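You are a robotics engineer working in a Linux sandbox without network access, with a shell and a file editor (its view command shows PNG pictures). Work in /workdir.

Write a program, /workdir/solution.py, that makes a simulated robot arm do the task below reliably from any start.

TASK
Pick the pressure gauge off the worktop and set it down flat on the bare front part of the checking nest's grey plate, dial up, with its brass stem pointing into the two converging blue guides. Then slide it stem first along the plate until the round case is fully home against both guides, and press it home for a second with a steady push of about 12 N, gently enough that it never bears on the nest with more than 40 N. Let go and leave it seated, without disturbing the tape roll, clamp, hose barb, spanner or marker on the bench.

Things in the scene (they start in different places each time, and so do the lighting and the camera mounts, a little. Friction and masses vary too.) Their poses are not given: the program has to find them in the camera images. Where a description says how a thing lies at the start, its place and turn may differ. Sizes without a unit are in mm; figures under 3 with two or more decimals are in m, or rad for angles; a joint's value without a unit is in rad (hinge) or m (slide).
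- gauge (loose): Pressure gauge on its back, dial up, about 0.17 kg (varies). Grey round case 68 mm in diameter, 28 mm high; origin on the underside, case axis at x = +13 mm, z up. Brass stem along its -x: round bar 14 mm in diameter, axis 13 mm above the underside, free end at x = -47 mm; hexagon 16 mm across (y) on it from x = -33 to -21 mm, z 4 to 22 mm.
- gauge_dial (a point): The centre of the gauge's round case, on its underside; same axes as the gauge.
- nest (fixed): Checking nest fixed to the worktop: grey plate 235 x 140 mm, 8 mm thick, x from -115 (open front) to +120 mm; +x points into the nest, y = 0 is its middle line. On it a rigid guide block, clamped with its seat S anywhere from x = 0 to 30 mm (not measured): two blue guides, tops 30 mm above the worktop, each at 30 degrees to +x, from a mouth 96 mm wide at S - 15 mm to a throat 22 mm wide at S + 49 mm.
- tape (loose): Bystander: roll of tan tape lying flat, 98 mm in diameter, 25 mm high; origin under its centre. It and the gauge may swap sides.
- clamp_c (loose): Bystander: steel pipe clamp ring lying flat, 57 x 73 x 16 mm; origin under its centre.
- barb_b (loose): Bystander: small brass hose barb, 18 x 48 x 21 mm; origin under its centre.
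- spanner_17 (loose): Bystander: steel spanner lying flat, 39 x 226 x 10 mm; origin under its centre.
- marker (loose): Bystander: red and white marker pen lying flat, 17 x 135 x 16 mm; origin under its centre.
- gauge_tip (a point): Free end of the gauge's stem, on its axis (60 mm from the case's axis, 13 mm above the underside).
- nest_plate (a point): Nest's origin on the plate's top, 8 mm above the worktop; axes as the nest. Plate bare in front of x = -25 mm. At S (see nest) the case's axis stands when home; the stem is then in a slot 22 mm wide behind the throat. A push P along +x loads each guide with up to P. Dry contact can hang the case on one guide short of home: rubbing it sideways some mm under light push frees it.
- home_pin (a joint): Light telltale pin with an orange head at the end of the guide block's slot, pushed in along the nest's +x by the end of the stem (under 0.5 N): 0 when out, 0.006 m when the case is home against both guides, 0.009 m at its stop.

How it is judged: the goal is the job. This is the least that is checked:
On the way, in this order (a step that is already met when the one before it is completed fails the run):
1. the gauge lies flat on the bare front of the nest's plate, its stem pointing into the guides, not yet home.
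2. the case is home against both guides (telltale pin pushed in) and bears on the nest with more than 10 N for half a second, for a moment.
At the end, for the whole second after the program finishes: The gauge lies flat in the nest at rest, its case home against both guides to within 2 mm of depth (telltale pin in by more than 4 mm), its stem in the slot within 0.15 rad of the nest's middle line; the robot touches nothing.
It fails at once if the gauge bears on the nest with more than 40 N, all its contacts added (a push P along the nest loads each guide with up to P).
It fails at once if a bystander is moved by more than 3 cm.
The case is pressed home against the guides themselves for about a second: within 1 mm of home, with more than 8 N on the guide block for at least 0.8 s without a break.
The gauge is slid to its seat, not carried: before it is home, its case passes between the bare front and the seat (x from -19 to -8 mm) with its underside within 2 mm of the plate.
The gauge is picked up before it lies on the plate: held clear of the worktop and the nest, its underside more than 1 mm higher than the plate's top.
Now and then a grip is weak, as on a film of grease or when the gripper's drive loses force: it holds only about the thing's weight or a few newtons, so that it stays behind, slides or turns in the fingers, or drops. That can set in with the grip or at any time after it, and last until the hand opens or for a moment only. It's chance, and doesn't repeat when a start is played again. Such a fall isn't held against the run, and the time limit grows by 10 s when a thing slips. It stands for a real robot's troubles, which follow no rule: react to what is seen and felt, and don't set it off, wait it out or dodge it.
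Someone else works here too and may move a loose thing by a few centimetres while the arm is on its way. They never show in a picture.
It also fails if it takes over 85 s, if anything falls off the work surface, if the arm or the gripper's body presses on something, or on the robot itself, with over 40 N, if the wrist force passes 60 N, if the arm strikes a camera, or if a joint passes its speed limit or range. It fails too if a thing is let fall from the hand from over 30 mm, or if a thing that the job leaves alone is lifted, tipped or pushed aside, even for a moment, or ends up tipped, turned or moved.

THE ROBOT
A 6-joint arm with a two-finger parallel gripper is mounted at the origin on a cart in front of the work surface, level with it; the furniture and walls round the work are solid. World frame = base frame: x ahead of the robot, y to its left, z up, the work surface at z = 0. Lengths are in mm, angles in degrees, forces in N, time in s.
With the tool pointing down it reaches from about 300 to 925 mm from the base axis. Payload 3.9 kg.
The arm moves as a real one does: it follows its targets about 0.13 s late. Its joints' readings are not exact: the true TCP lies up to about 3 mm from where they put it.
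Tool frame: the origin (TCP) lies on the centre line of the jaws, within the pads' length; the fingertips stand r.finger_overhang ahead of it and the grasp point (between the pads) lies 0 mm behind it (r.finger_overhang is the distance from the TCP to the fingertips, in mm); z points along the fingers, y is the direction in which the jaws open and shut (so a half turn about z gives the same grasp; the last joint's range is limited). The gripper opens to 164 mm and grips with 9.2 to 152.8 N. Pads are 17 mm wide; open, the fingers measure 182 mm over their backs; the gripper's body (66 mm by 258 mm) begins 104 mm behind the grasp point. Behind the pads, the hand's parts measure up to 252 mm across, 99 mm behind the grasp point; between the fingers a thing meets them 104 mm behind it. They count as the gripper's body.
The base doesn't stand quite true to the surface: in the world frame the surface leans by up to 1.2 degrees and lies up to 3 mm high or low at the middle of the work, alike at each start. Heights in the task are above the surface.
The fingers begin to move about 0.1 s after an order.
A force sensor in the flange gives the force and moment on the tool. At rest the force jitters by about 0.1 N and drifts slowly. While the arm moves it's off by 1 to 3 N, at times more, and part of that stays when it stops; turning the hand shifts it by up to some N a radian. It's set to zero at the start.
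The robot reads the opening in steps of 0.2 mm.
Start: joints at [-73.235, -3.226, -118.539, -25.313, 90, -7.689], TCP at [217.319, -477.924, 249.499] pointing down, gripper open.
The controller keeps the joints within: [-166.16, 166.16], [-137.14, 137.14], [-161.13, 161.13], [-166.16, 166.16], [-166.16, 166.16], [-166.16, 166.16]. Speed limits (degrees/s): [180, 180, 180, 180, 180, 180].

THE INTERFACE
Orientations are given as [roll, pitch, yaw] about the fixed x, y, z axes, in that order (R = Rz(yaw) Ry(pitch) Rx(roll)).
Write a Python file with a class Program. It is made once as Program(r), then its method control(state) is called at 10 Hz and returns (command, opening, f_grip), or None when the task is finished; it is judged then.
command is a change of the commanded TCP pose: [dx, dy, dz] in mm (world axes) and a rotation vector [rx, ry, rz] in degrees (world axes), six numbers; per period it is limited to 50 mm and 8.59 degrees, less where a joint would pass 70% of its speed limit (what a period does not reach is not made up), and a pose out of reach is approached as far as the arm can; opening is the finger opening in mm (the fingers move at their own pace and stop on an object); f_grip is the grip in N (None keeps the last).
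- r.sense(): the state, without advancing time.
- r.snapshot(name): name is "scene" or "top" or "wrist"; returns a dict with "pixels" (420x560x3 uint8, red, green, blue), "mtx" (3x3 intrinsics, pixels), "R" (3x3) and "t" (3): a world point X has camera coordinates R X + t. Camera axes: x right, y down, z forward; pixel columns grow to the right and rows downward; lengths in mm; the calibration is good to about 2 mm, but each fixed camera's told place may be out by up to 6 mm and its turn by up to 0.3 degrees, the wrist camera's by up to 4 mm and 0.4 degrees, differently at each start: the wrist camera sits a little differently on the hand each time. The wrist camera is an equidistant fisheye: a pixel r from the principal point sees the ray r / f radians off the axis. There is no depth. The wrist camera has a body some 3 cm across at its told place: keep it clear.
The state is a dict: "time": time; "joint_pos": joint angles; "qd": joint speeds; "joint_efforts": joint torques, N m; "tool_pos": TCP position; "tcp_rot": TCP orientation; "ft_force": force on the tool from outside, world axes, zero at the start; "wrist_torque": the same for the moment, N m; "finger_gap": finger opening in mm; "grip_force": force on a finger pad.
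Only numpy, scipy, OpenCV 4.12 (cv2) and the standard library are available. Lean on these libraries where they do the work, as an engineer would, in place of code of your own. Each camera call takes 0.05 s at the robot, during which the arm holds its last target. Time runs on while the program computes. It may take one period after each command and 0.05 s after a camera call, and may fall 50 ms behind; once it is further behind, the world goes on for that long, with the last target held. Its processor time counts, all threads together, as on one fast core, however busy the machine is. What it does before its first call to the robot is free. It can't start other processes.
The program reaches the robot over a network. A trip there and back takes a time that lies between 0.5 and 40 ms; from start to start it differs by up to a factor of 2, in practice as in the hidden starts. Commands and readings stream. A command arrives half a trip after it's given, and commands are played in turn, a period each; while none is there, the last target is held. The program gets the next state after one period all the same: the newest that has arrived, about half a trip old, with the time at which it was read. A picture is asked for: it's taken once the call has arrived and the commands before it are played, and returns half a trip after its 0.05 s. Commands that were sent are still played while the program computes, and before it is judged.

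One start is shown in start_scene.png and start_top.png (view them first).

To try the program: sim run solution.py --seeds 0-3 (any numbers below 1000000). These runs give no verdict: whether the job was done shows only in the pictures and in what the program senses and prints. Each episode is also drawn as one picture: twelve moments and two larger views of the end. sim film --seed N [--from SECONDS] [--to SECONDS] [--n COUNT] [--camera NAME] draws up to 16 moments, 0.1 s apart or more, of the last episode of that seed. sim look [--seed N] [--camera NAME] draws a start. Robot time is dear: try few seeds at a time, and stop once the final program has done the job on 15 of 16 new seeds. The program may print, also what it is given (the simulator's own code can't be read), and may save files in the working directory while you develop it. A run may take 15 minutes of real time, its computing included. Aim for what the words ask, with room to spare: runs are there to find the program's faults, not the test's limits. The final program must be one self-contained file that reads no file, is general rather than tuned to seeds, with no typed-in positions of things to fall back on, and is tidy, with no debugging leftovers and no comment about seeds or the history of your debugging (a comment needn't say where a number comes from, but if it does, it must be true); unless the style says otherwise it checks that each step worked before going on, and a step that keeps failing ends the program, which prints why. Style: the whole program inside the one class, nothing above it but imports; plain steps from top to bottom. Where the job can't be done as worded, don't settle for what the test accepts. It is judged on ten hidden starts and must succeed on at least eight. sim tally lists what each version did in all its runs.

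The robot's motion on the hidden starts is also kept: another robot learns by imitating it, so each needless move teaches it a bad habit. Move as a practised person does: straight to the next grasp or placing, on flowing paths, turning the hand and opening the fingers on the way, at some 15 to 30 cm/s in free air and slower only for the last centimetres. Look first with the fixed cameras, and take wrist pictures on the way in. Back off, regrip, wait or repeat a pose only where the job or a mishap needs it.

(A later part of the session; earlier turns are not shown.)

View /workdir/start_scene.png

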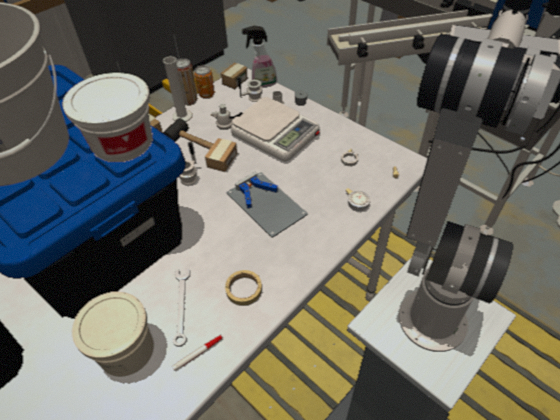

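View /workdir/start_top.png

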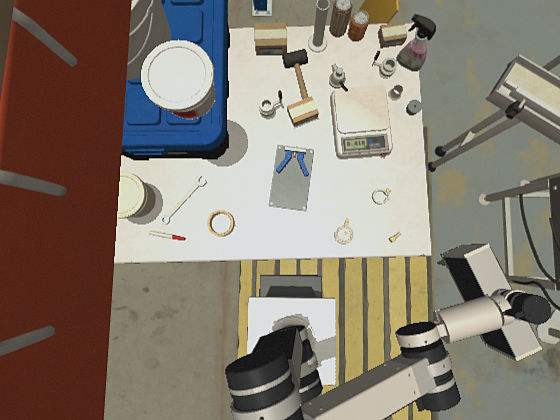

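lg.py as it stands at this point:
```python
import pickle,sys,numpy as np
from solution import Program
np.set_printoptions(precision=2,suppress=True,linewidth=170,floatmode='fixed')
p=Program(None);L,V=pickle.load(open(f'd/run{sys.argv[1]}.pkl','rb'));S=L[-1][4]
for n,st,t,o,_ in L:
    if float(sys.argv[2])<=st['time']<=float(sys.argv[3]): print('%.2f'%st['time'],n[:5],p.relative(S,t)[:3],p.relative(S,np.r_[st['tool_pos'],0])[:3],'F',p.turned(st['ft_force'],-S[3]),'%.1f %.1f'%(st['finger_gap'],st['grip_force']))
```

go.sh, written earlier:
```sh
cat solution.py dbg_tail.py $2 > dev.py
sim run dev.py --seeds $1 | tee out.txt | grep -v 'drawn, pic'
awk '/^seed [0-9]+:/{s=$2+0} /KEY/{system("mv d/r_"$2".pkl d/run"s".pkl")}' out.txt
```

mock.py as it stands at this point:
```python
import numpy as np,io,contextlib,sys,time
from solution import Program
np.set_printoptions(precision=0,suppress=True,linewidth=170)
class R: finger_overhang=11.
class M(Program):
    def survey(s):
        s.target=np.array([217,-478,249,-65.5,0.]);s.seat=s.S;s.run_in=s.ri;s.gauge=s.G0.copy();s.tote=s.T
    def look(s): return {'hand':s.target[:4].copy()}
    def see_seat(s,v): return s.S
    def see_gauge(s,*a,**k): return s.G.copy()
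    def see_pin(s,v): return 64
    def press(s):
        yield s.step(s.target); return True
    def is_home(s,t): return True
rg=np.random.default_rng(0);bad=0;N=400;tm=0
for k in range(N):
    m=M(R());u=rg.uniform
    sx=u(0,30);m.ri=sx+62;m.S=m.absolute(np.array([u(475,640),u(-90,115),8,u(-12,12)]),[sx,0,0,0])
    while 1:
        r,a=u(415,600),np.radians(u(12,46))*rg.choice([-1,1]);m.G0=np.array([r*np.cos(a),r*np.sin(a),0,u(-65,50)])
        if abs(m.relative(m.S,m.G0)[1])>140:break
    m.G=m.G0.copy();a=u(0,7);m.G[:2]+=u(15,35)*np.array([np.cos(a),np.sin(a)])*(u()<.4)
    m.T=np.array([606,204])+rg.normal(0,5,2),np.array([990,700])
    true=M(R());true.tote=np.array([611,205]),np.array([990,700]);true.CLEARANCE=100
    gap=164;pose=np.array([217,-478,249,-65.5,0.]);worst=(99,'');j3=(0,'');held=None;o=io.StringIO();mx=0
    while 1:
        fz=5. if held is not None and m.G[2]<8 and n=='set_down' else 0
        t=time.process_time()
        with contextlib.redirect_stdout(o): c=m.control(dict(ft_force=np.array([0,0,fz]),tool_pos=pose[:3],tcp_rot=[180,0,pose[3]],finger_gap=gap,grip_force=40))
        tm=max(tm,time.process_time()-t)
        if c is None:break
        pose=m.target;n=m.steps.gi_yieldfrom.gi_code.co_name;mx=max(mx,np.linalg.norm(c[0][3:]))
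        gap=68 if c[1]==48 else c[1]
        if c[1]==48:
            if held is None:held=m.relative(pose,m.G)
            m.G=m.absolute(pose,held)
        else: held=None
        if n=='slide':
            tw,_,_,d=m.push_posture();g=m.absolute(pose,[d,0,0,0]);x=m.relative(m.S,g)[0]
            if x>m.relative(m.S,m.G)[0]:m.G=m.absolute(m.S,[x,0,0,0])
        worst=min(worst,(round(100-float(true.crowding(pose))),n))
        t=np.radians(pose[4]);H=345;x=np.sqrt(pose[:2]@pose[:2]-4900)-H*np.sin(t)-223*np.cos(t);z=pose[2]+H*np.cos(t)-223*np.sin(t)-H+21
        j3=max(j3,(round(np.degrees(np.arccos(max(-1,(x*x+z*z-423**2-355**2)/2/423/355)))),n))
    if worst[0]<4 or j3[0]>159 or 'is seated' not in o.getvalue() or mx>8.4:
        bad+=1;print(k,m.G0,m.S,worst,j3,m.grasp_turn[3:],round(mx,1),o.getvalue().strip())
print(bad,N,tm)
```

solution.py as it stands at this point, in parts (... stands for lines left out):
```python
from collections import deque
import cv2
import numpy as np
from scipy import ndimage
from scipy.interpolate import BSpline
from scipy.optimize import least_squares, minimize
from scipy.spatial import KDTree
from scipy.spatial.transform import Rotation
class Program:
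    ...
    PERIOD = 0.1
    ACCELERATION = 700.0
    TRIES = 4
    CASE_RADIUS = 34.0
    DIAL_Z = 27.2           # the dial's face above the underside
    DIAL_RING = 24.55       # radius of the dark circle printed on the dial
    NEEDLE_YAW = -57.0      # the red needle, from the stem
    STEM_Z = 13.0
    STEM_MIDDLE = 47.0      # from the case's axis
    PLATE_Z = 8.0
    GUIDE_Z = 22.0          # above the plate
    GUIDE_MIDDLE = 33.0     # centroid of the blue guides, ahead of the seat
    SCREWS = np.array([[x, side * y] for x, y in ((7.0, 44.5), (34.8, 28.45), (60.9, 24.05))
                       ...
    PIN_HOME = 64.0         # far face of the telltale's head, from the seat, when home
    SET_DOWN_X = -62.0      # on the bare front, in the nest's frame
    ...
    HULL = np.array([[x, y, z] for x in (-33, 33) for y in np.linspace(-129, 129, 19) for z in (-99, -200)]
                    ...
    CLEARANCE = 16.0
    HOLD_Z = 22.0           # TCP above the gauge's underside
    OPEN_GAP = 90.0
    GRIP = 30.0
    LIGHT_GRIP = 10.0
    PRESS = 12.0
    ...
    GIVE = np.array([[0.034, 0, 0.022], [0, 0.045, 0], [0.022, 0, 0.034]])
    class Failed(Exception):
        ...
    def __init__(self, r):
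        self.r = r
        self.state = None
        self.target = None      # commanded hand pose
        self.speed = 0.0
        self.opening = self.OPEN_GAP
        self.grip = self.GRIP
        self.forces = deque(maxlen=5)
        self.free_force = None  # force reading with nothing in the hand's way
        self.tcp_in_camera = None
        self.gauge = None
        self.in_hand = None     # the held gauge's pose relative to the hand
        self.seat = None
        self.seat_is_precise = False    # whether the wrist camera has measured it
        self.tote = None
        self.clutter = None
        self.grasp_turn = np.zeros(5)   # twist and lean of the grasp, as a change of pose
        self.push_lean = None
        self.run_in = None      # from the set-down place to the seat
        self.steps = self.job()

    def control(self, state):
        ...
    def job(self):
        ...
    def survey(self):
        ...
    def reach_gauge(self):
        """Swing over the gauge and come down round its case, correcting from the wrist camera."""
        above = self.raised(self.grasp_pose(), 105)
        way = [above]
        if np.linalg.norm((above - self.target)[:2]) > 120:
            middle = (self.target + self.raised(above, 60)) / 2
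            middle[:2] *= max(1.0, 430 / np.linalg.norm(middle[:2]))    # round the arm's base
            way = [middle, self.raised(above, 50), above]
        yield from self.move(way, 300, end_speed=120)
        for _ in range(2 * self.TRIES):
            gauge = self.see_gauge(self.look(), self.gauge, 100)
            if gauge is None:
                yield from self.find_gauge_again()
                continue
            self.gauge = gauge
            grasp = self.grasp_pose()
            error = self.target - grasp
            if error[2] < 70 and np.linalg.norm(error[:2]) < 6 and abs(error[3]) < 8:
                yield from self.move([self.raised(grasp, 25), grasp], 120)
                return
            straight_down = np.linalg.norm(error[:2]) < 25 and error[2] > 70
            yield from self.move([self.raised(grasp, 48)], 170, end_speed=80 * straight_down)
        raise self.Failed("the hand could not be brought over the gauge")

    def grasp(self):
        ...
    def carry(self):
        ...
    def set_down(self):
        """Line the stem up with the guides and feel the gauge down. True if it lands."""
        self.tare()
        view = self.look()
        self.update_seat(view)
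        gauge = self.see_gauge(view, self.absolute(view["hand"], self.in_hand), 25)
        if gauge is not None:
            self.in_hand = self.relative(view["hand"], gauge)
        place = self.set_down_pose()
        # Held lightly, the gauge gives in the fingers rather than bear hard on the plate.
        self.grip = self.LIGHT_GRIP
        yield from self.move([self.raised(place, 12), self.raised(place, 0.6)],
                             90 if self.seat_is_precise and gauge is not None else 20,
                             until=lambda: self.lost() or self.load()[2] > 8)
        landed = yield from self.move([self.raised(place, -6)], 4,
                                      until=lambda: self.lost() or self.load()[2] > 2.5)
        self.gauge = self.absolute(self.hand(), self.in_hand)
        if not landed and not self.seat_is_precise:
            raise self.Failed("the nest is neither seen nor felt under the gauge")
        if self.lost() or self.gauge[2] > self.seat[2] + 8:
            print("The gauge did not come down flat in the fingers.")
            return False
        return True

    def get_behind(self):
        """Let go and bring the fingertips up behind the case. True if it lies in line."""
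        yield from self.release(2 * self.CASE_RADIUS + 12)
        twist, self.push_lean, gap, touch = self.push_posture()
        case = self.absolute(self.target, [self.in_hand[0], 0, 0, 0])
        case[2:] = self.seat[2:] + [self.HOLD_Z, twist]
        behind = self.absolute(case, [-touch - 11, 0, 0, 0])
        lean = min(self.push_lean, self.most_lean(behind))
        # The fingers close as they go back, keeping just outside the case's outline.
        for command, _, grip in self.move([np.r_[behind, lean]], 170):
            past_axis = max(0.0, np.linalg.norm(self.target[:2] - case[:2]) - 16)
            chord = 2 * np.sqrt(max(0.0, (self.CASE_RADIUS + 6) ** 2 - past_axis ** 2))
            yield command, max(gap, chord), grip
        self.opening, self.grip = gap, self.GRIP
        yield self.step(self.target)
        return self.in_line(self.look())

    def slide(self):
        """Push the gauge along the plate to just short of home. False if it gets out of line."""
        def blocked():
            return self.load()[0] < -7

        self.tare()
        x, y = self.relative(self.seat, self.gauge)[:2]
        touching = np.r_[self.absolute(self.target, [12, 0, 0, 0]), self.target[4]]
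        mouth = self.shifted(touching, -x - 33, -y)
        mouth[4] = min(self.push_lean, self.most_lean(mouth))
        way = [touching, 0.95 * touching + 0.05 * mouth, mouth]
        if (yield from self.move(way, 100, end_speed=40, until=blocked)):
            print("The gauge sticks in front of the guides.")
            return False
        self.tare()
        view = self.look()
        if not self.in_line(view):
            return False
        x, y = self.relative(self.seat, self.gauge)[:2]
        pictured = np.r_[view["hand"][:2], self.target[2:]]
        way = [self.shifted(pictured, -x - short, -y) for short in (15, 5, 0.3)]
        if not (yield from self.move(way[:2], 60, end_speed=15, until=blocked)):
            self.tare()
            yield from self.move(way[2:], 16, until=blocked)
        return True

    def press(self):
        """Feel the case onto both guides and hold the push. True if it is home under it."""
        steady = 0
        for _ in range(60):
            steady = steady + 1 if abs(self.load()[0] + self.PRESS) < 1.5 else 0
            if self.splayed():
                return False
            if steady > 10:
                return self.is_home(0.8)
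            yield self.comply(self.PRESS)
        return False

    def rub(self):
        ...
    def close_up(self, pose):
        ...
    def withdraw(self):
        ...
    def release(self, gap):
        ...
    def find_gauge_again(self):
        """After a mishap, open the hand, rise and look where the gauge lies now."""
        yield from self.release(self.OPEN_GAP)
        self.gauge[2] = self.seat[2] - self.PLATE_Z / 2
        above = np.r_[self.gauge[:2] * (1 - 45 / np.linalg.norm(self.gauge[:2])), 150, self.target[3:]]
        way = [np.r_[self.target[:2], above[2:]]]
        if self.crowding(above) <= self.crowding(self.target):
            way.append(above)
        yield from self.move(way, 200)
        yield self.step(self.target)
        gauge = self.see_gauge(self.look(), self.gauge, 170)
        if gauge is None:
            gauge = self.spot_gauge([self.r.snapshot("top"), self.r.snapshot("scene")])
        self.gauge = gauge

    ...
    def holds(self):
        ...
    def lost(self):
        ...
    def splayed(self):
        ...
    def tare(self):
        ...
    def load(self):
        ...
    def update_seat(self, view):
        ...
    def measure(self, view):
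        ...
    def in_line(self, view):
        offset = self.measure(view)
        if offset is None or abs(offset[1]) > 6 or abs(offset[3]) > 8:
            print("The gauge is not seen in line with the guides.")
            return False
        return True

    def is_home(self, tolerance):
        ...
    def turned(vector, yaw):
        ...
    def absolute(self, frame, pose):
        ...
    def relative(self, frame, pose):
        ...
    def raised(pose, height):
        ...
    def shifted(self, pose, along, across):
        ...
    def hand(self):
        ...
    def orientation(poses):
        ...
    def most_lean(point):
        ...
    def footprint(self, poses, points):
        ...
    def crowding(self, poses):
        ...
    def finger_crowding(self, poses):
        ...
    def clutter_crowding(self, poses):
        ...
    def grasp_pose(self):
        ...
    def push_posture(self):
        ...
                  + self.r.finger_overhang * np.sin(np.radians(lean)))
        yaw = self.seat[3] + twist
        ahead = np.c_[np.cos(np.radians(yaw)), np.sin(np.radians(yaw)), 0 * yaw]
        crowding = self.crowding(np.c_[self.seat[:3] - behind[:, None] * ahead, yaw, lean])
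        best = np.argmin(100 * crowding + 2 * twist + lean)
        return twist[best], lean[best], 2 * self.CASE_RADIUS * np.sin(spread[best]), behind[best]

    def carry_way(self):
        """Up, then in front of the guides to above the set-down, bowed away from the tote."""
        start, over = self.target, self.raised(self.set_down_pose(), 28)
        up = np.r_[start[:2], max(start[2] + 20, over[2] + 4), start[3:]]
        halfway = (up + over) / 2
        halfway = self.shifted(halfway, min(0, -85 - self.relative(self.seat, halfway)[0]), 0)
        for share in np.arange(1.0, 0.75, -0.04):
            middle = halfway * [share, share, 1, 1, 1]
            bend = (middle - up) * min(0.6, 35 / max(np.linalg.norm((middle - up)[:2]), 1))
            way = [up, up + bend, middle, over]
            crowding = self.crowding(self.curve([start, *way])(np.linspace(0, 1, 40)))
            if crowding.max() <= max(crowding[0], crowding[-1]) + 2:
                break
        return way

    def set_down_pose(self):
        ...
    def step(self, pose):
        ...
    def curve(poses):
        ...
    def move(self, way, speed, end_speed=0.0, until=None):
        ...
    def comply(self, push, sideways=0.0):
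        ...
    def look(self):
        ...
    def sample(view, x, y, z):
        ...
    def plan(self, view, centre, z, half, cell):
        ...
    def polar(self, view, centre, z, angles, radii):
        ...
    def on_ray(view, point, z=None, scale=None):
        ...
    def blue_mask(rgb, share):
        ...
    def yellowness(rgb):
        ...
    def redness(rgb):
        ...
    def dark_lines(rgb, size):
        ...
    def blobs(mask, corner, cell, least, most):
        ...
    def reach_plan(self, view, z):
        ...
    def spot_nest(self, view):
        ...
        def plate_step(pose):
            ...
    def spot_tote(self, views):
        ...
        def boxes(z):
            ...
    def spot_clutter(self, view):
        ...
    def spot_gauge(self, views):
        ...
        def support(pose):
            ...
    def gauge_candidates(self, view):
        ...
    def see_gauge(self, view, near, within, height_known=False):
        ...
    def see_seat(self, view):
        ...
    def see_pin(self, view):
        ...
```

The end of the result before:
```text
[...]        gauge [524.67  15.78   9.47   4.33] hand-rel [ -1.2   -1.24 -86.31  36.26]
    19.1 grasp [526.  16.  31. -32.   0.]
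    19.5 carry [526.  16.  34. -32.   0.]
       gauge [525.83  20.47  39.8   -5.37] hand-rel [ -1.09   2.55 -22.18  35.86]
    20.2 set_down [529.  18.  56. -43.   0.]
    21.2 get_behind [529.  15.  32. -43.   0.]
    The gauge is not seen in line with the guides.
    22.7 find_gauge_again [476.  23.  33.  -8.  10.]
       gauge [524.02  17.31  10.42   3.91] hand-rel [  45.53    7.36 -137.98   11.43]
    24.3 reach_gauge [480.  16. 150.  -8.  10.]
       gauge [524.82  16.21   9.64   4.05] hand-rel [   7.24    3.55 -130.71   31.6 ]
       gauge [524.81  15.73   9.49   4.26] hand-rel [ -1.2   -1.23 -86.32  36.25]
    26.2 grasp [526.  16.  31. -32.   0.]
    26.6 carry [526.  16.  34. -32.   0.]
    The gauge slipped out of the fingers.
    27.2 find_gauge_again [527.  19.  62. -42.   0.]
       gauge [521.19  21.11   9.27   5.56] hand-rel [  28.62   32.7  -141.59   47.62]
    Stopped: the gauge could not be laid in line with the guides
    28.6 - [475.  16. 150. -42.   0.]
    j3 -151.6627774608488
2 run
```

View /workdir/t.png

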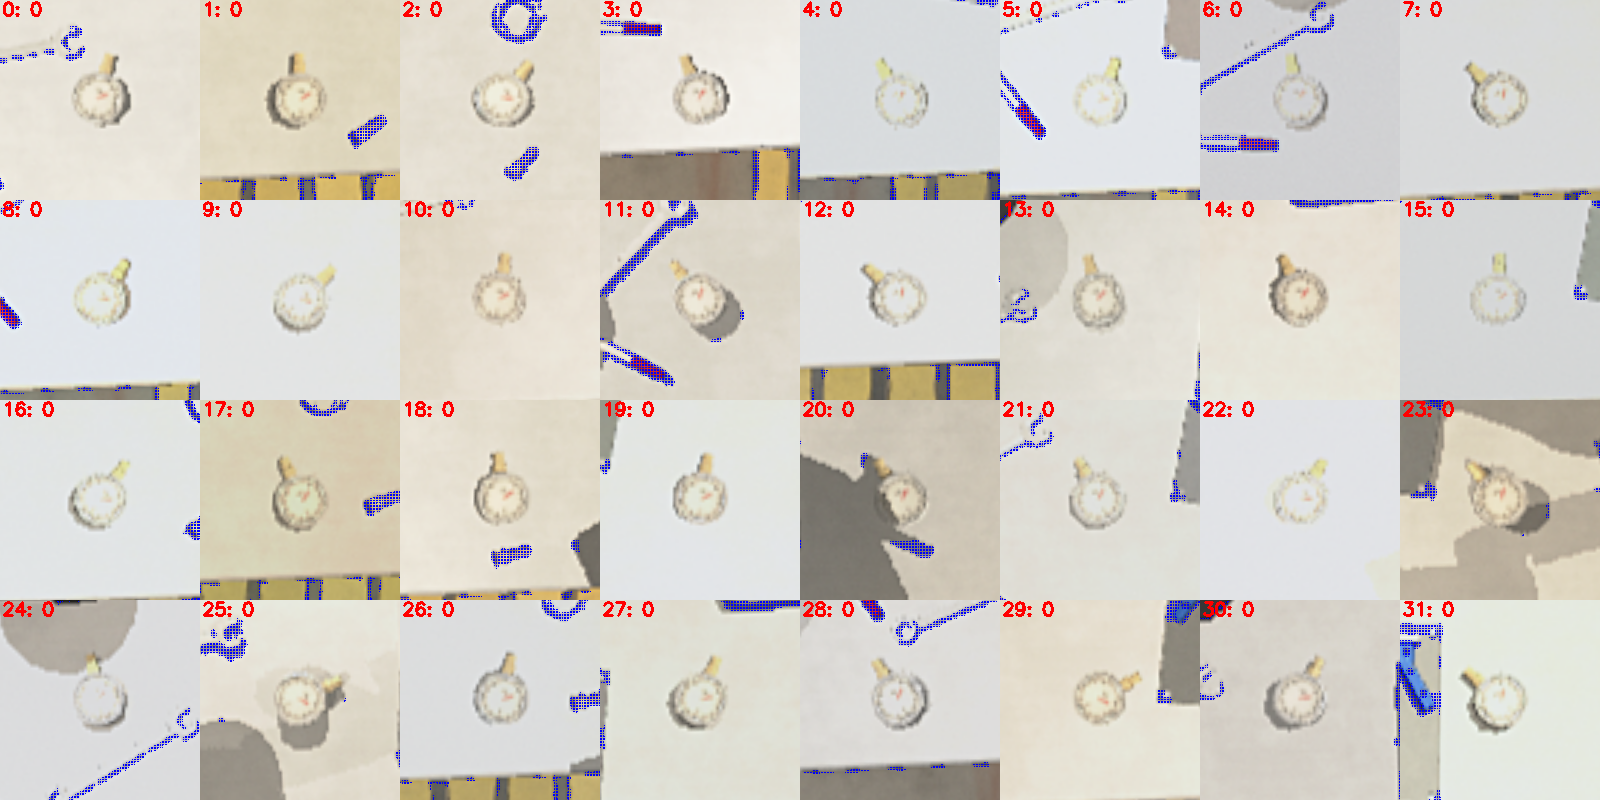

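```bash
cd /workdir; python3 lg.py 205 26.1 27.6; python3 - <<'E'
s=open('solution.py').read()
def rep(a,b):
    global s
    assert a in s,a
    s=s.replace(a,b)
def sub(a,b,t):
    global s
    i=s.index(a);j=s.index(b,i);s=s[:i]+t+s[j:]
sub("        case[2:] = self.seat[2:]","            past_axis =",'''        final = np.r_[case[:2], self.seat[2:] + [self.HOLD_Z, twist]]
        back = touch + 11
        lean = min(self.push_lean, self.most_lean(self.absolute(final, [-back, 0, 0, 0])))
        # The hand keeps facing the case as it turns, and the fingers close just outside its outline.
        stages = np.linspace([*case, self.in_hand[0], self.target[4]], [*final, back, lean], 7)[1:]
        way = [np.r_[self.absolute(stage[:4], [-stage[4], 0, 0, 0]), stage[5]] for stage in stages]
        for command, _, grip in self.move(way, 170):
''')
rep('''        halfway = self.shifted(halfway, min(0, -85 - self.relative(self.seat, halfway)[0]), 0)
''','''        x, y = self.relative(self.seat, halfway)[:2]
        if abs(y) > 20:
            halfway = self.shifted(halfway, min(0, -85 - x), 0)
''')
rep("        self.gauge = gauge\n\n    # ------------------------------------------------------------------ checks","        self.gauge, self.grasp_turn = gauge, np.zeros(5)\n\n    # ------------------------------------------------------------------ checks")
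open('solution.py','w').write(s)
E
sed -i 's/s.tote=s.T$/s.tote=s.T;s.clutter=__import__("scipy.spatial").spatial.KDTree([[0,0]])/; s/u(475,640),u(-90,115)/u(455,640),u(-125,120)/' mock.py; python3 mock.py; bash go.sh 205,24 | cut -c1-160
```

```text
26.12 reach [-73.79  -3.66  20.73] [-72.89  -3.86  42.87] F [0.28 1.04 0.81] 90.1 0.0
26.22 grasp [-73.79  -3.66  20.73] [-73.05  -3.99  31.90] F [ 0.60  1.00 -0.04] 90.1 0.0
26.32 grasp [-73.79  -3.66  20.73] [-73.39  -4.00  24.73] F [ 0.33  0.55 -0.58] 90.1 0.0
26.42 grasp [-73.79  -3.66  20.73] [-73.45  -4.06  22.12] F [0.17 0.85 0.52] 85.9 0.0
26.52 grasp [-73.79  -3.66  20.73] [-73.33  -4.03  21.66] F [ 0.03 -1.43  0.65] 72.7 0.1
26.62 carry [-73.79  -3.66  23.60] [-73.31  -3.99  21.58] F [-0.03  0.52  2.24] 67.5 30.0
26.72 carry [-73.91  -3.64  32.20] [-73.29  -4.01  21.59] F [-0.42  0.33  3.01] 67.5 30.0
26.82 carry [-74.72  -3.51  46.39] [-74.07  -4.00  22.16] F [ 0.40  0.51 -2.35] 67.5 30.0
26.92 carry [-81.50  -2.40  52.62] [-75.31  -3.99  26.83] F [ 0.13  0.52 -3.48] 67.5 30.0
27.02 carry [-78.83  -1.15  51.26] [-75.45  -4.07  37.51] F [ 1.03  0.71 -1.11] 67.5 30.0
27.12 carry [-73.25  -0.37  50.41] [-77.18  -3.85  48.02] F [-0.01  0.78  0.70] 67.7 12.0
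27.22 find_ [-73.25  -0.37  51.55] [-78.44  -2.91  51.55] F [-0.22  0.50  1.26] 55.3 0.0
27.32 find_ [-73.25  -0.37  51.55] [-76.28  -2.08  51.55] F [0.44 0.48 0.41] 48.8 0.0
27.42 find_ [-73.25  -0.37  51.55] [-74.02  -1.60  51.90] F [ 0.64 -0.43  0.37] 52.5 0.0
27.52 find_ [-73.25  -0.37  51.55] [-73.34  -1.23  52.21] F [-0.08 -0.03  0.21] 65.8 0.0
7 [499. 269.   0. -38.] [486.  92.   8.  12.] (22, 'reach_gauge') (136, 'reach_gauge') [12.  1.] 1.4 Stopped: there is no room for the hand round the gauge
35 [532. 250.   0. -46.] [544.  17.   8.   2.] (16, 'reach_gauge') (141, 'reach_gauge') [24. 10.] 1.6 Stopped: there is no room for the hand round the gauge
200 [543. 205.   0. -29.] [486. -87.   8.  -9.] (1, 'reach_gauge') (137, 'reach_gauge') [12.  4.] 1.9 Stopped: there is no room for the hand round the gauge
201 [538. 214.   0. -54.] [470. -63.   8.  -1.] (99, '') (0, '') [0. 0.] 0 Stopped: there is no room for the hand round the gauge
291 [571. 172.   0. -42.] [498. -98.   8.  -4.] (-53, 'reach_gauge') (156, 'slide') [-44.   0.] 4.1 The gauge is seated.
5 400 0.016114168000001428
seed 205: ran (15.77 s, 0.25 s of it while the program computed)
  peaks (forces smoothed over 0.04 s; joint_speed as a share of its limit): {'wrist_N': 32.48, 'joint_speed': 0.23}; upsets: ['gauge was moved 21 mm at 1.9 s']
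  printed:
    KEY 43474
    0.0 reach_gauge [ 220. -475.  248.  -65.   -0.]
       gauge [ 566.41 -265.18    4.92  -26.24] hand-rel [  16.53   -9.3  -142.29   10.23]
       gauge [ 565.96 -266.72    5.32  -25.91] hand-rel [  2.78  -4.22 -78.37  29.03]
    3.9 grasp [ 567. -267.   27.  -62.    0.]
    4.3 carry [ 567. -267.   31.  -62.    0.]
       gauge [519.35   9.45  37.13  -7.91] hand-rel [ -0.8    2.54 -22.01  36.12]
    6.0 set_down [523.  17.  52. -43.   0.]
    7.1 get_behind [529.  15.  32. -44.   0.]
       off [-69.83   0.3   -0.    -0.37] dz -0.4 seat [599.44  10.1   10.82  -7.35] hand [-122.86   -3.3    21.86   -0.63] pin 57.7
    8.6 slide [479.  22.  32.  -8.  10.]
       off [-41.57  -2.03  -0.    -3.87] dz -0.5 seat [599.66  10.34  10.76  -7.37] hand [-84.66  -4.24  21.55  -0.13] pin 57.7
    10.0 press [553.  14.  32.  -8.  10.]
       off [ 0.32  0.07  0.   -1.23] dz -0.0 seat [599.4   10.78  10.77  -7.49] hand [-41.79  -2.66  24.64  -0.01] pin 64.1
    13.4 withdraw [558.  14.  36.  -8.  10.]
       off [-0.36  0.06 -0.   -1.03] dz -0.7 seat [599.42  10.71  11.15  -7.43] hand [-67.39  -2.53  69.73  -0.08] pin 63.6
    The gauge is seated.
    14.4 - [530.  18.  85.  -8.  10.]
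    j3 -151.6182173288237
seed 24: ran (16.97 s, 0.23 s of it while the program computed)
  peaks (forces smoothed over 0.04 s; joint_speed as a share of its limit): {'wrist_N': 12.26, 'joint_speed': 0.23}; upsets: ['gauge was moved 35 mm at 3.3 s']
  printed:
    KEY 44706
    0.0 reach_gauge [ 220. -473.  249.  -65.   -0.]
       gauge [499.1  275.18  -4.05  12.37] hand-rel [ -20.08    4.08 -148.74  -14.52]
       gauge [498.96 274.64  -3.75  12.22] hand-rel [ -3.67  -0.83 -76.02 -16.22]
    5.4 grasp [500. 275.  18.  28.   5.]
    5.8 carry [500. 275.  22.  28.   5.]
       gauge [421.35 -50.37  35.85   0.3 ] hand-rel [ -1.08   3.8  -22.89 -16.35]
    7.7 set_down [428. -66.  55.  16.   5.]
    9.0 get_behind [438. -72.  32.  16.   5.]
       off [-76.41  -0.58  -0.     0.23] dz -0.2 seat [514.36 -69.98   9.52   0.09] hand [-128.72   -3.32   22.75    0.3 ] pin 53.6
    10.1 slide [388. -73.  32.   0.  -1.]
       off [-37.86   1.12  -0.     3.2 ] dz -0.2 seat [514.42 -69.79   9.76   0.1 ] hand [-81.22  -2.84  22.63  -0.01] pin 57.8
    12.0 press [471. -74.  32.   0.   8.]
       off [0.22 0.1  0.   3.74] dz -0.2 seat [514.36 -69.66   9.83   0.07] hand [-42.49  -4.11  22.72  -0.02] pin 64.2
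    14.6 withdraw [473. -73.  33.   0.   8.]
       off [-0.24  0.07 -0.    3.66] dz -0.3 seat [514.64 -69.41  10.     0.07] hand [-69.14  -4.15  66.97   0.01] pin 63.8
    The gauge is seated.
    15.6 - [444. -73.  83.   0.   8.]
    j3 -155.24869664946073
2 run
```

```bash
cd /workdir; python3 lg.py 205 8.1 11.8
```

```text
8.18 get_b [-119.12   -1.84   20.72] [-103.39    2.39   21.68] F [0.11 1.02 0.67] 70.7 0.0
8.28 get_b [-122.58   -3.49   20.71] [-109.30    1.20   21.62] F [ 0.27  0.57 -0.20] 64.4 0.0
8.38 get_b [-123.74   -4.07   20.70] [-114.96   -0.70   21.56] F [-1.32  1.16  0.98] 56.4 0.0
8.48 get_b [-123.74   -4.07   20.70] [-119.53   -2.64   21.54] F [-0.28  1.17  0.80] 45.4 0.0
8.58 slide [-120.41   -4.07   20.70] [-122.23   -3.81   21.54] F [-0.48  0.95  0.44] 36.0 0.0
8.78 slide [-111.37   -4.09   20.70] [-123.34   -4.33   21.42] F [0.75 1.48 0.87] 28.0 0.0
8.88 slide [-101.61   -4.15   20.70] [-122.24   -4.38   21.29] F [-1.56  1.15  0.69] 27.8 0.0
8.98 slide [-91.85  -4.22  20.70] [-116.49   -4.45   21.02] F [-0.46  1.47  0.51] 27.6 0.0
9.08 slide [-82.10  -4.28  20.70] [-107.59   -4.45   21.05] F [-0.72  1.40  0.50] 27.6 0.2
9.18 slide [-74.91  -4.33  20.70] [-97.86  -4.61  21.15] F [-1.29  0.83  1.08] 27.6 0.1
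9.28 slide [-69.44  -3.81  20.70] [-88.09  -4.65  21.17] F [-0.98  1.52  0.72] 27.6 0.1
9.47 slide [-63.68  -3.32  20.70] [-75.87  -4.69  21.22] F [-1.47  1.50  0.07] 27.6 0.2
9.57 slide [-57.91  -2.93  20.70] [-72.22  -4.62  21.14] F [-1.86  1.82  0.55] 27.6 0.2
9.68 slide [-52.13  -2.67  20.70] [-66.97  -4.47  21.13] F [-1.30  1.56  0.14] 27.6 0.2
9.78 slide [-47.80  -2.60  20.70] [-61.27  -4.07  21.15] F [-1.44  1.06  0.05] 27.6 0.2
9.88 slide [-46.58  -2.60  20.70] [-55.57  -3.55  21.15] F [-1.10  1.44  0.41] 27.6 0.2
9.97 press [-46.77  -2.53  21.10] [-52.67  -2.91  20.07] F [-37.65   2.95  28.76] 27.6 17.2
10.07 press [-46.37  -2.53  21.40] [-47.81  -2.71  21.20] F [-0.21  1.44  0.37] 27.6 0.2
10.18 press [-45.97  -2.53  21.68] [-46.78  -2.70  21.28] F [-1.30  1.44  0.42] 27.6 0.2
10.28 press [-45.57  -2.53  21.96] [-46.66  -2.74  21.09] F [-1.32  1.56  0.66] 27.6 0.3
10.38 press [-45.17  -2.51  22.24] [-46.29  -2.84  21.36] F [-1.35  1.90  0.28] 27.6 0.2
10.47 press [-44.77  -2.50  22.48] [-45.92  -2.85  21.72] F [-1.51  1.72 -0.27] 27.6 0.2
10.57 press [-44.37  -2.48  22.74] [-45.38  -2.89  22.24] F [-1.11  1.89 -0.36] 27.6 0.2
10.68 press [-43.98  -2.48  22.98] [-44.95  -2.83  22.63] F [-1.21  1.53 -0.74] 27.6 0.2
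10.78 press [-43.58  -2.47  23.25] [-44.51  -2.82  22.96] F [-1.02  1.68 -0.09] 27.6 0.2
10.88 press [-43.18  -2.47  23.51] [-44.05  -2.85  23.28] F [-1.09  1.65 -0.19] 27.6 0.2
10.97 press [-42.80  -2.44  23.73] [-43.75  -2.86  23.45] F [-1.64  2.03 -0.97] 27.6 0.5
11.07 press [-42.42  -2.40  23.96] [-43.38  -2.80  23.72] F [-1.82  2.37 -0.59] 27.6 0.6
11.18 press [-42.04  -2.37  24.18] [-42.99  -2.82  23.93] F [-1.77  2.19 -0.89] 27.6 0.8
11.28 press [-41.70  -2.32  24.39] [-42.69  -2.81  24.13] F [-2.84  2.52 -0.71] 27.8 1.3
11.38 press [-41.41  -2.27  24.56] [-42.51  -2.80  24.19] F [-4.33  2.72 -0.87] 27.8 2.0
11.47 press [-41.18  -2.21  24.69] [-42.33  -2.70  24.26] F [-6.25  2.69 -0.54] 27.8 2.7
11.57 press [-40.98  -2.18  24.80] [-42.18  -2.67  24.32] F [-7.01  2.35 -0.74] 27.6 3.2
11.68 press [-40.81  -2.17  24.89] [-42.14  -2.61  24.33] F [-8.03  1.71 -0.73] 27.6 3.6
11.78 press [-40.69  -2.16  24.96] [-42.06  -2.60  24.31] F [-9.38  1.61 -0.58] 27.6 3.9
```

```bash
cd /workdir; python3 - <<'E'
s=open('solution.py').read()
def rep(a,b):
    global s
    assert a in s,a
    s=s.replace(a,b)
def sub(a,b,t):
    global s
    i=s.index(a);j=s.index(b,i);s=s[:i]+t+s[j:]
sub("        x, y = self.relative(self.seat, self.gauge)[:2]\n        touching","        mouth[4]",'''        x, y = self.relative(self.seat, self.gauge)[:2]
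        aside = 0.0 if self.jaw_line is None else self.relative(self.target, self.gauge)[1] - self.jaw_line
        touching = np.r_[self.absolute(self.target, [6, aside, 0, 0]), self.target[4]]
        mouth = self.shifted(touching, -x - 33, -y)
        mouth[:2] += self.turned([6, 0, 0], mouth[3])[:2]
''')
sub("        x, y = self.relative(self.seat, self.gauge)[:2]\n        pictured","    def press(",'''        # The stem's tip meets the throat 11 mm short of home: be straight and slow by then.
        way = self.steered(view["hand"], (24, 17, 5, 0.3))
        askew = abs(self.relative(self.seat, self.gauge)[3]) > 3
        pace = 7 if askew else 18
        if not ((yield from self.move(way[:2], 50, end_speed=pace, until=blocked))
                or (yield from self.move(way[2:3], pace, end_speed=pace, until=blocked))):
            self.tare()
            yield from self.move(way[3:], pace, until=blocked)
        return True

''')
rep("    def carry_way(self):",'''    def steered(self, hand, distances):
        """Hand poses that bring the pushed gauge, straightened, to the distances from home."""
        x, y, _, yaw = self.relative(self.gauge, hand)
        skew = self.relative(self.seat, self.gauge)[3]
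        for left in (0, skew / 2, skew):    # the skew that has to stay if the tote is in the way
            poses = np.array([np.r_[self.absolute(self.absolute(self.seat, [-distance, 0, 0, left]),
                                                  [x, y, 0, yaw]), self.target[4]] for distance in distances])
            poses[:, 2] = self.target[2]
            if self.crowding(poses).max() < self.CLEARANCE / 2:
                break
        return list(poses)

    def carry_way(self):''')
rep('''            self.in_hand = self.relative(view["hand"], gauge)
''','''            self.in_hand = self.relative(view["hand"], gauge)
            self.jaw_line = self.in_hand[1]
''')
rep("        self.seat = None\n","        self.jaw_line = None    # where, across the hand, the wrist camera sees the jaws' middle\n        self.seat = None\n")
rep("abs(offset[3]) > 8:","abs(offset[3]) > 6:")
rep("return self.load()[0] < -7","return self.load()[0] < -6")
open('solution.py','w').write(s)
E
cat > inj.py <<'E'

B2=Program
class Program(B2):
    def slide(s):
        if s.key==39658: s.jaw_line+=1.8
        if s.key==32768: s.jaw_line-=1.8
        return (yield from super().slide())
E
bash go.sh 205,24,4,0,1 inj.py | cut -c1-160 | grep -vE 'KEY|gauge \[|grasp|carry|reach|j3|printed'
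```

```text
seed 205: ran (15.52 s, 0.3 s of it while the program computed)
  peaks (forces smoothed over 0.04 s; joint_speed as a share of its limit): {'wrist_N': 12.51, 'joint_speed': 0.23}; upsets: ['gauge was moved 21 mm at 2.0 s']
    6.0 set_down [523.  17.  53. -43.   0.]
    7.1 get_behind [529.  15.  32. -44.   0.]
       off [-69.92   0.27  -0.    -0.39] dz -0.5 seat [599.41  10.09  10.89  -7.32] hand [-122.85   -3.31   21.83   -0.63] pin 57.7
    8.6 slide [480.  23.  32.  -7.  10.]
       off [-41.57  -0.51  -0.    -2.93] dz -0.3 seat [599.64  10.35  10.77  -7.37] hand [-84.64  -2.79  21.56  -0.09] pin 57.7
    10.9 press [557.  11.  32.  -5.  10.]
       off [ 0.13  0.13 -0.    0.74] dz -0.4 seat [599.31  10.9   10.74  -7.48] hand [-41.74  -5.01  21.57   2.98] pin 64.0
    13.1 withdraw [558.  12.  34.  -5.  10.]
       off [-0.28  0.13 -0.    0.81] dz -0.5 seat [599.33  10.84  11.05  -7.44] hand [-67.18  -4.52  66.3    2.92] pin 63.7
    The gauge is seated.
    14.1 - [530.  16.  82.  -5.  10.]
seed 24: ran (17.37 s, 0.33 s of it while the program computed)
  peaks (forces smoothed over 0.04 s; joint_speed as a share of its limit): {'wrist_N': 12.19, 'joint_speed': 0.23}; upsets: ['gauge was moved 35 mm at 3.4 s']
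    7.8 set_down [428. -66.  55.  16.   5.]
    9.0 get_behind [438. -72.  33.  16.   5.]
       off [-76.52  -0.53   0.     0.24] dz -0.2 seat [514.35 -69.97   9.53   0.09] hand [-128.68   -3.35   22.78    0.31] pin 53.6
    10.1 slide [388. -74.  32.   0.  -1.]
       off [-38.07  -1.17   0.     0.01] dz -0.4 seat [514.38 -69.78  10.     0.07] hand [-81.48  -5.15  22.51   0.  ] pin 57.7
    12.4 press [471. -74.  32.   0.   8.]
       off [ 0.2   0.07 -0.    0.35] dz -0.1 seat [514.38 -69.62   9.78   0.05] hand [-42.51  -4.13  22.79  -0.01] pin 64.0
    15.0 withdraw [473. -73.  33.   0.   8.]
       off [-0.25  0.11 -0.    0.22] dz -0.2 seat [514.63 -69.46   9.96   0.09] hand [-69.14  -3.96  67.    -0.02] pin 63.7
    The gauge is seated.
    15.9 - [444. -73.  83.   0.   8.]
seed 4: ran (16.08 s, 0.28 s of it while the program computed)
  peaks (forces smoothed over 0.04 s; joint_speed as a share of its limit): {'wrist_N': 12.73, 'joint_speed': 0.56}
    6.7 set_down [565. 122.  53.   2.   0.]
    7.8 get_behind [574. 123.  27.   3.   0.]
       off [-79.55   0.2   -0.     0.12] dz 0.1 seat [652.89 109.87   4.01  -9.34] hand [-133.57   -5.47   22.64    4.89] pin 58.0
    9.0 slide [522. 127.  26.  -5.  22.]
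       off [-41.51   0.34  -0.    -0.28] dz -0.5 seat [652.87 109.84   4.57  -9.29] hand [-85.41  -4.19  21.79   4.73] pin 58.1
    11.4 press [609. 112.  26.  -4.  31.]
       off [-0.12  0.19 -0.    0.42] dz -0.6 seat [653.01 109.77   4.51  -9.34] hand [-42.59  -4.72  22.53   5.15] pin 64.4
    13.7 withdraw [610. 112.  28.  -4.  31.]
       off [-0.64  0.14 -0.    0.89] dz -0.6 seat [653.07 110.09   4.52  -9.38] hand [-69.38  -5.37  67.62   5.12] pin 64.3
    The gauge is seated.
    14.7 - [582. 117.  77.  -4.  31.]
seed 0: ran (15.8 s, 0.28 s of it while the program computed)
  peaks (forces smoothed over 0.04 s; joint_speed as a share of its limit): {'wrist_N': 12.36, 'joint_speed': 0.22}
    6.5 set_down [490.   9.  52. -11.   4.]
    7.6 get_behind [489.   9.  33. -11.   4.]
       off [-83.79  -0.09   0.    -0.09] dz -0.1 seat [571.47  -7.26   9.96 -11.07] hand [-134.99    0.78   22.87   -0.03] pin 57.9
    8.5 slide [440.  18.  32. -11.   6.]
       off [-44.76  -2.16   0.    -2.84] dz -0.3 seat [571.33  -7.1    9.84 -11.13] hand [-82.65  -2.07  22.66  -0.03] pin 58.0
    11.0 press [534.  -2.  32.  -8.  10.]
       off [0.15 0.06 0.   0.46] dz -0.1 seat [571.3   -7.16   9.76 -11.16] hand [-36.75  -1.91  22.92   2.85] pin 64.1
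    13.4 withdraw [535.  -1.  34.  -8.  10.]
       off [-0.28  0.08 -0.    0.6 ] dz -0.1 seat [571.49  -6.79   9.53 -11.16] hand [-62.52  -1.98  68.22   2.84] pin 63.9
    The gauge is seated.
    14.4 - [507.   4.  83.  -8.  10.]
seed 1: ran (18.77 s, 0.26 s of it while the program computed)
  peaks (forces smoothed over 0.04 s; joint_speed as a share of its limit): {'wrist_N': 11.95, 'joint_speed': 0.58}
    The gauge slipped out of the fingers.
    4.0 find_gauge_again [ 415. -290.   50.    1.    0.]
    9.5 set_down [578.  77.  54.  10.   0.]
    10.5 get_behind [584.  72.  31.  10.   0.]
       off [-69.35  -0.3    0.    -0.16] dz 0.3 seat [650.95  86.94   7.16  10.41] hand [-122.05   -3.59   23.11   -0.28] pin 58.1
    11.7 slide [533.  63.  30.  10.  22.]
       off [-45.36   1.27   0.     2.39] dz 0.1 seat [650.91  86.99   7.09  10.37] hand [-85.14  -2.09  22.77  -0.19] pin 58.0
    13.9 press [612.  78.  30.   8.  22.]
       off [ 0.11  0.13 -0.    0.08] dz -0.2 seat [650.91  87.13   7.05  10.33] hand [-38.5   -1.76  23.75  -2.58] pin 64.2
    16.4 withdraw [613.  79.  31.   8.  22.]
       off [-0.57  0.18 -0.   -0.27] dz 0.1 seat [651.06  87.38   6.86  10.31] hand [-65.17  -1.6   69.24  -2.52] pin 63.9
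    The gauge is seated.
    17.4 - [585.  74.  81.   8.  22.]
5 run
```

```bash
cd /workdir; python3 -m pyflakes solution.py 2>/dev/null; awk 'length>112' solution.py; sim run solution.py --seeds 300-307 | grep -vE 'printed|drawn'
```

```text
seed 300: ran (16.17 s, 0.3 s of it while the program computed)
  peaks (forces smoothed over 0.04 s; joint_speed as a share of its limit): {'wrist_N': 11.97, 'joint_speed': 0.27}; upsets: ['gauge was moved 15 mm at 3.1 s']
    The gauge is seated.
seed 301: ran (16.97 s, 0.25 s of it while the program computed)
  peaks (forces smoothed over 0.04 s; joint_speed as a share of its limit): {'wrist_N': 11.87, 'joint_speed': 0.36}; upsets: ['gauge was moved 23 mm at 3.1 s']
    The gauge is seated.
seed 302: ran (15.77 s, 0.31 s of it while the program computed)
  peaks (forces smoothed over 0.04 s; joint_speed as a share of its limit): {'wrist_N': 12.21, 'joint_speed': 0.54}; upsets: ['gauge was moved 35 mm at 1.4 s']
    The gauge is seated.
seed 303: ran (14.79 s, 0.26 s of it while the program computed)
  peaks (forces smoothed over 0.04 s; joint_speed as a share of its limit): {'wrist_N': 12.43, 'joint_speed': 0.36}
    The gauge is seated.
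seed 304: ran (14.2 s, 0.23 s of it while the program computed)
  peaks (forces smoothed over 0.04 s; joint_speed as a share of its limit): {'wrist_N': 12.09, 'joint_speed': 0.25}
    The gauge is seated.
seed 305: ran (16.57 s, 0.24 s of it while the program computed)
  peaks (forces smoothed over 0.04 s; joint_speed as a share of its limit): {'wrist_N': 11.52, 'joint_speed': 0.32}; upsets: ['gauge was moved 32 mm at 3.1 s']
    The gauge is seated.
seed 306: ran (21.5 s, 0.28 s of it while the program computed)
  peaks (forces smoothed over 0.04 s; joint_speed as a share of its limit): {'wrist_N': 11.88, 'joint_speed': 0.32}; upsets: ['gauge was moved 31 mm at 2.8 s']
    The gauge slipped out of the fingers.
    The gauge is seated.
seed 307: ran (16.97 s, 0.25 s of it while the program computed)
  peaks (forces smoothed over 0.04 s; joint_speed as a share of its limit): {'wrist_N': 12.29, 'joint_speed': 0.31}
    The gauge is seated.
8 run
```

```bash
cd /workdir; sim run solution.py --seeds 308-315 | grep -vE 'printed|drawn'; cp $(ls -t pics/film_*_306.png|head -1) f.png; sim tally | tail -8
```

View /workdir/f.png

```text
seed 308: ran (15.22 s, 0.49 s of it while the program computed)
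  peaks (forces smoothed over 0.04 s; joint_speed as a share of its limit): {'wrist_N': 12.49, 'joint_speed': 0.31}; upsets: ['gauge was moved 21 mm at 2.2 s']
    The gauge is seated.
seed 309: ran (15.16 s, 0.29 s of it while the program computed)
  peaks (forces smoothed over 0.04 s; joint_speed as a share of its limit): {'wrist_N': 12.43, 'joint_speed': 0.36}
    The gauge is seated.
seed 310: ran (16.38 s, 0.33 s of it while the program computed)
  peaks (forces smoothed over 0.04 s; joint_speed as a share of its limit): {'wrist_N': 12.4, 'joint_speed': 0.4}
    The gauge is seated.
seed 311: ran (15.77 s, 0.28 s of it while the program computed)
  peaks (forces smoothed over 0.04 s; joint_speed as a share of its limit): {'wrist_N': 12.38, 'joint_speed': 0.42}
    The gauge is seated.
seed 312: ran (14.66 s, 0.23 s of it while the program computed)
  peaks (forces smoothed over 0.04 s; joint_speed as a share of its limit): {'wrist_N': 12.03, 'joint_speed': 0.36}; upsets: ['gauge was moved 31 mm at 2.1 s']
    The gauge is seated.
seed 313: ran (15.99 s, 0.28 s of it while the program computed)
  peaks (forces smoothed over 0.04 s; joint_speed as a share of its limit): {'wrist_N': 11.96, 'joint_speed': 0.35}; upsets: ['gauge was moved 16 mm at 2.8 s']
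    The gauge is seated.
seed 314: ran (15.87 s, 0.23 s of it while the program computed)
  peaks (forces smoothed over 0.04 s; joint_speed as a share of its limit): {'wrist_N': 12.21, 'joint_speed': 0.4}; upsets: ['gauge was moved 18 mm at 3.2 s']
    The gauge is seated.
seed 315: ran (14.24 s, 0.23 s of it while the program computed)
  peaks (forces smoothed over 0.04 s; joint_speed as a share of its limit): {'wrist_N': 12.18, 'joint_speed': 0.36}
    The gauge is seated.
8 run
version 11, solution.py: 8 runs, on seeds 100-107; peak wrist force 13 N, highest fall 0 mm, largest shift of a thing to be left alone 0 mm
version 12, dev.py: 1 runs, on seeds 100; peak wrist force 9 N, highest fall 0 mm, largest shift of a thing to be left alone 0 mm
version 13, solution.py: 9 runs, on seeds 100,200-207; peak wrist force 22 N, highest fall 3 mm, largest shift of a thing to be left alone 10 mm
version 14, dev.py: 2 runs, on seeds 202,205; peak wrist force 21 N, highest fall 0 mm, largest shift of a thing to be left alone 10 mm
version 15, dev.py: 2 runs, on seeds 202,205; peak wrist force 12 N, highest fall 6 mm, largest shift of a thing to be left alone 0 mm
version 16, dev.py: 2 runs, on seeds 24,205; peak wrist force 32 N, highest fall 0 mm, largest shift of a thing to be left alone 0 mm
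version 17, dev.py: 5 runs, on seeds 0-1,4,24,205; peak wrist force 13 N, highest fall 0 mm, largest shift of a thing to be left alone 0 mm
version 18, solution.py as it stands: 16 runs, on seeds 300-315; peak wrist force 12 N, highest fall 0 mm, largest shift of a thing to be left alone 0 mm
```

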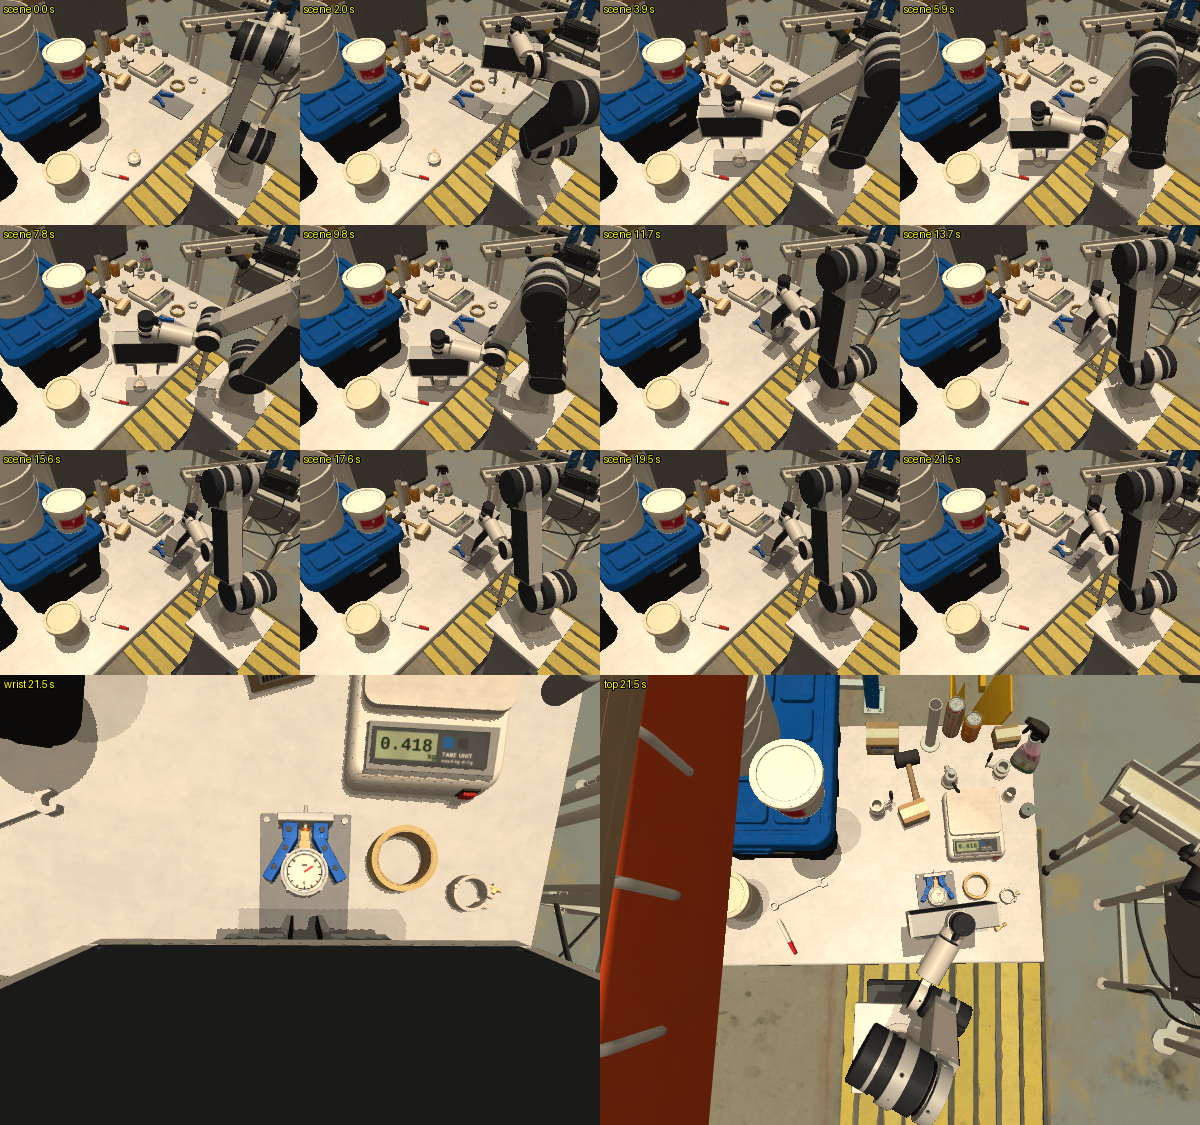

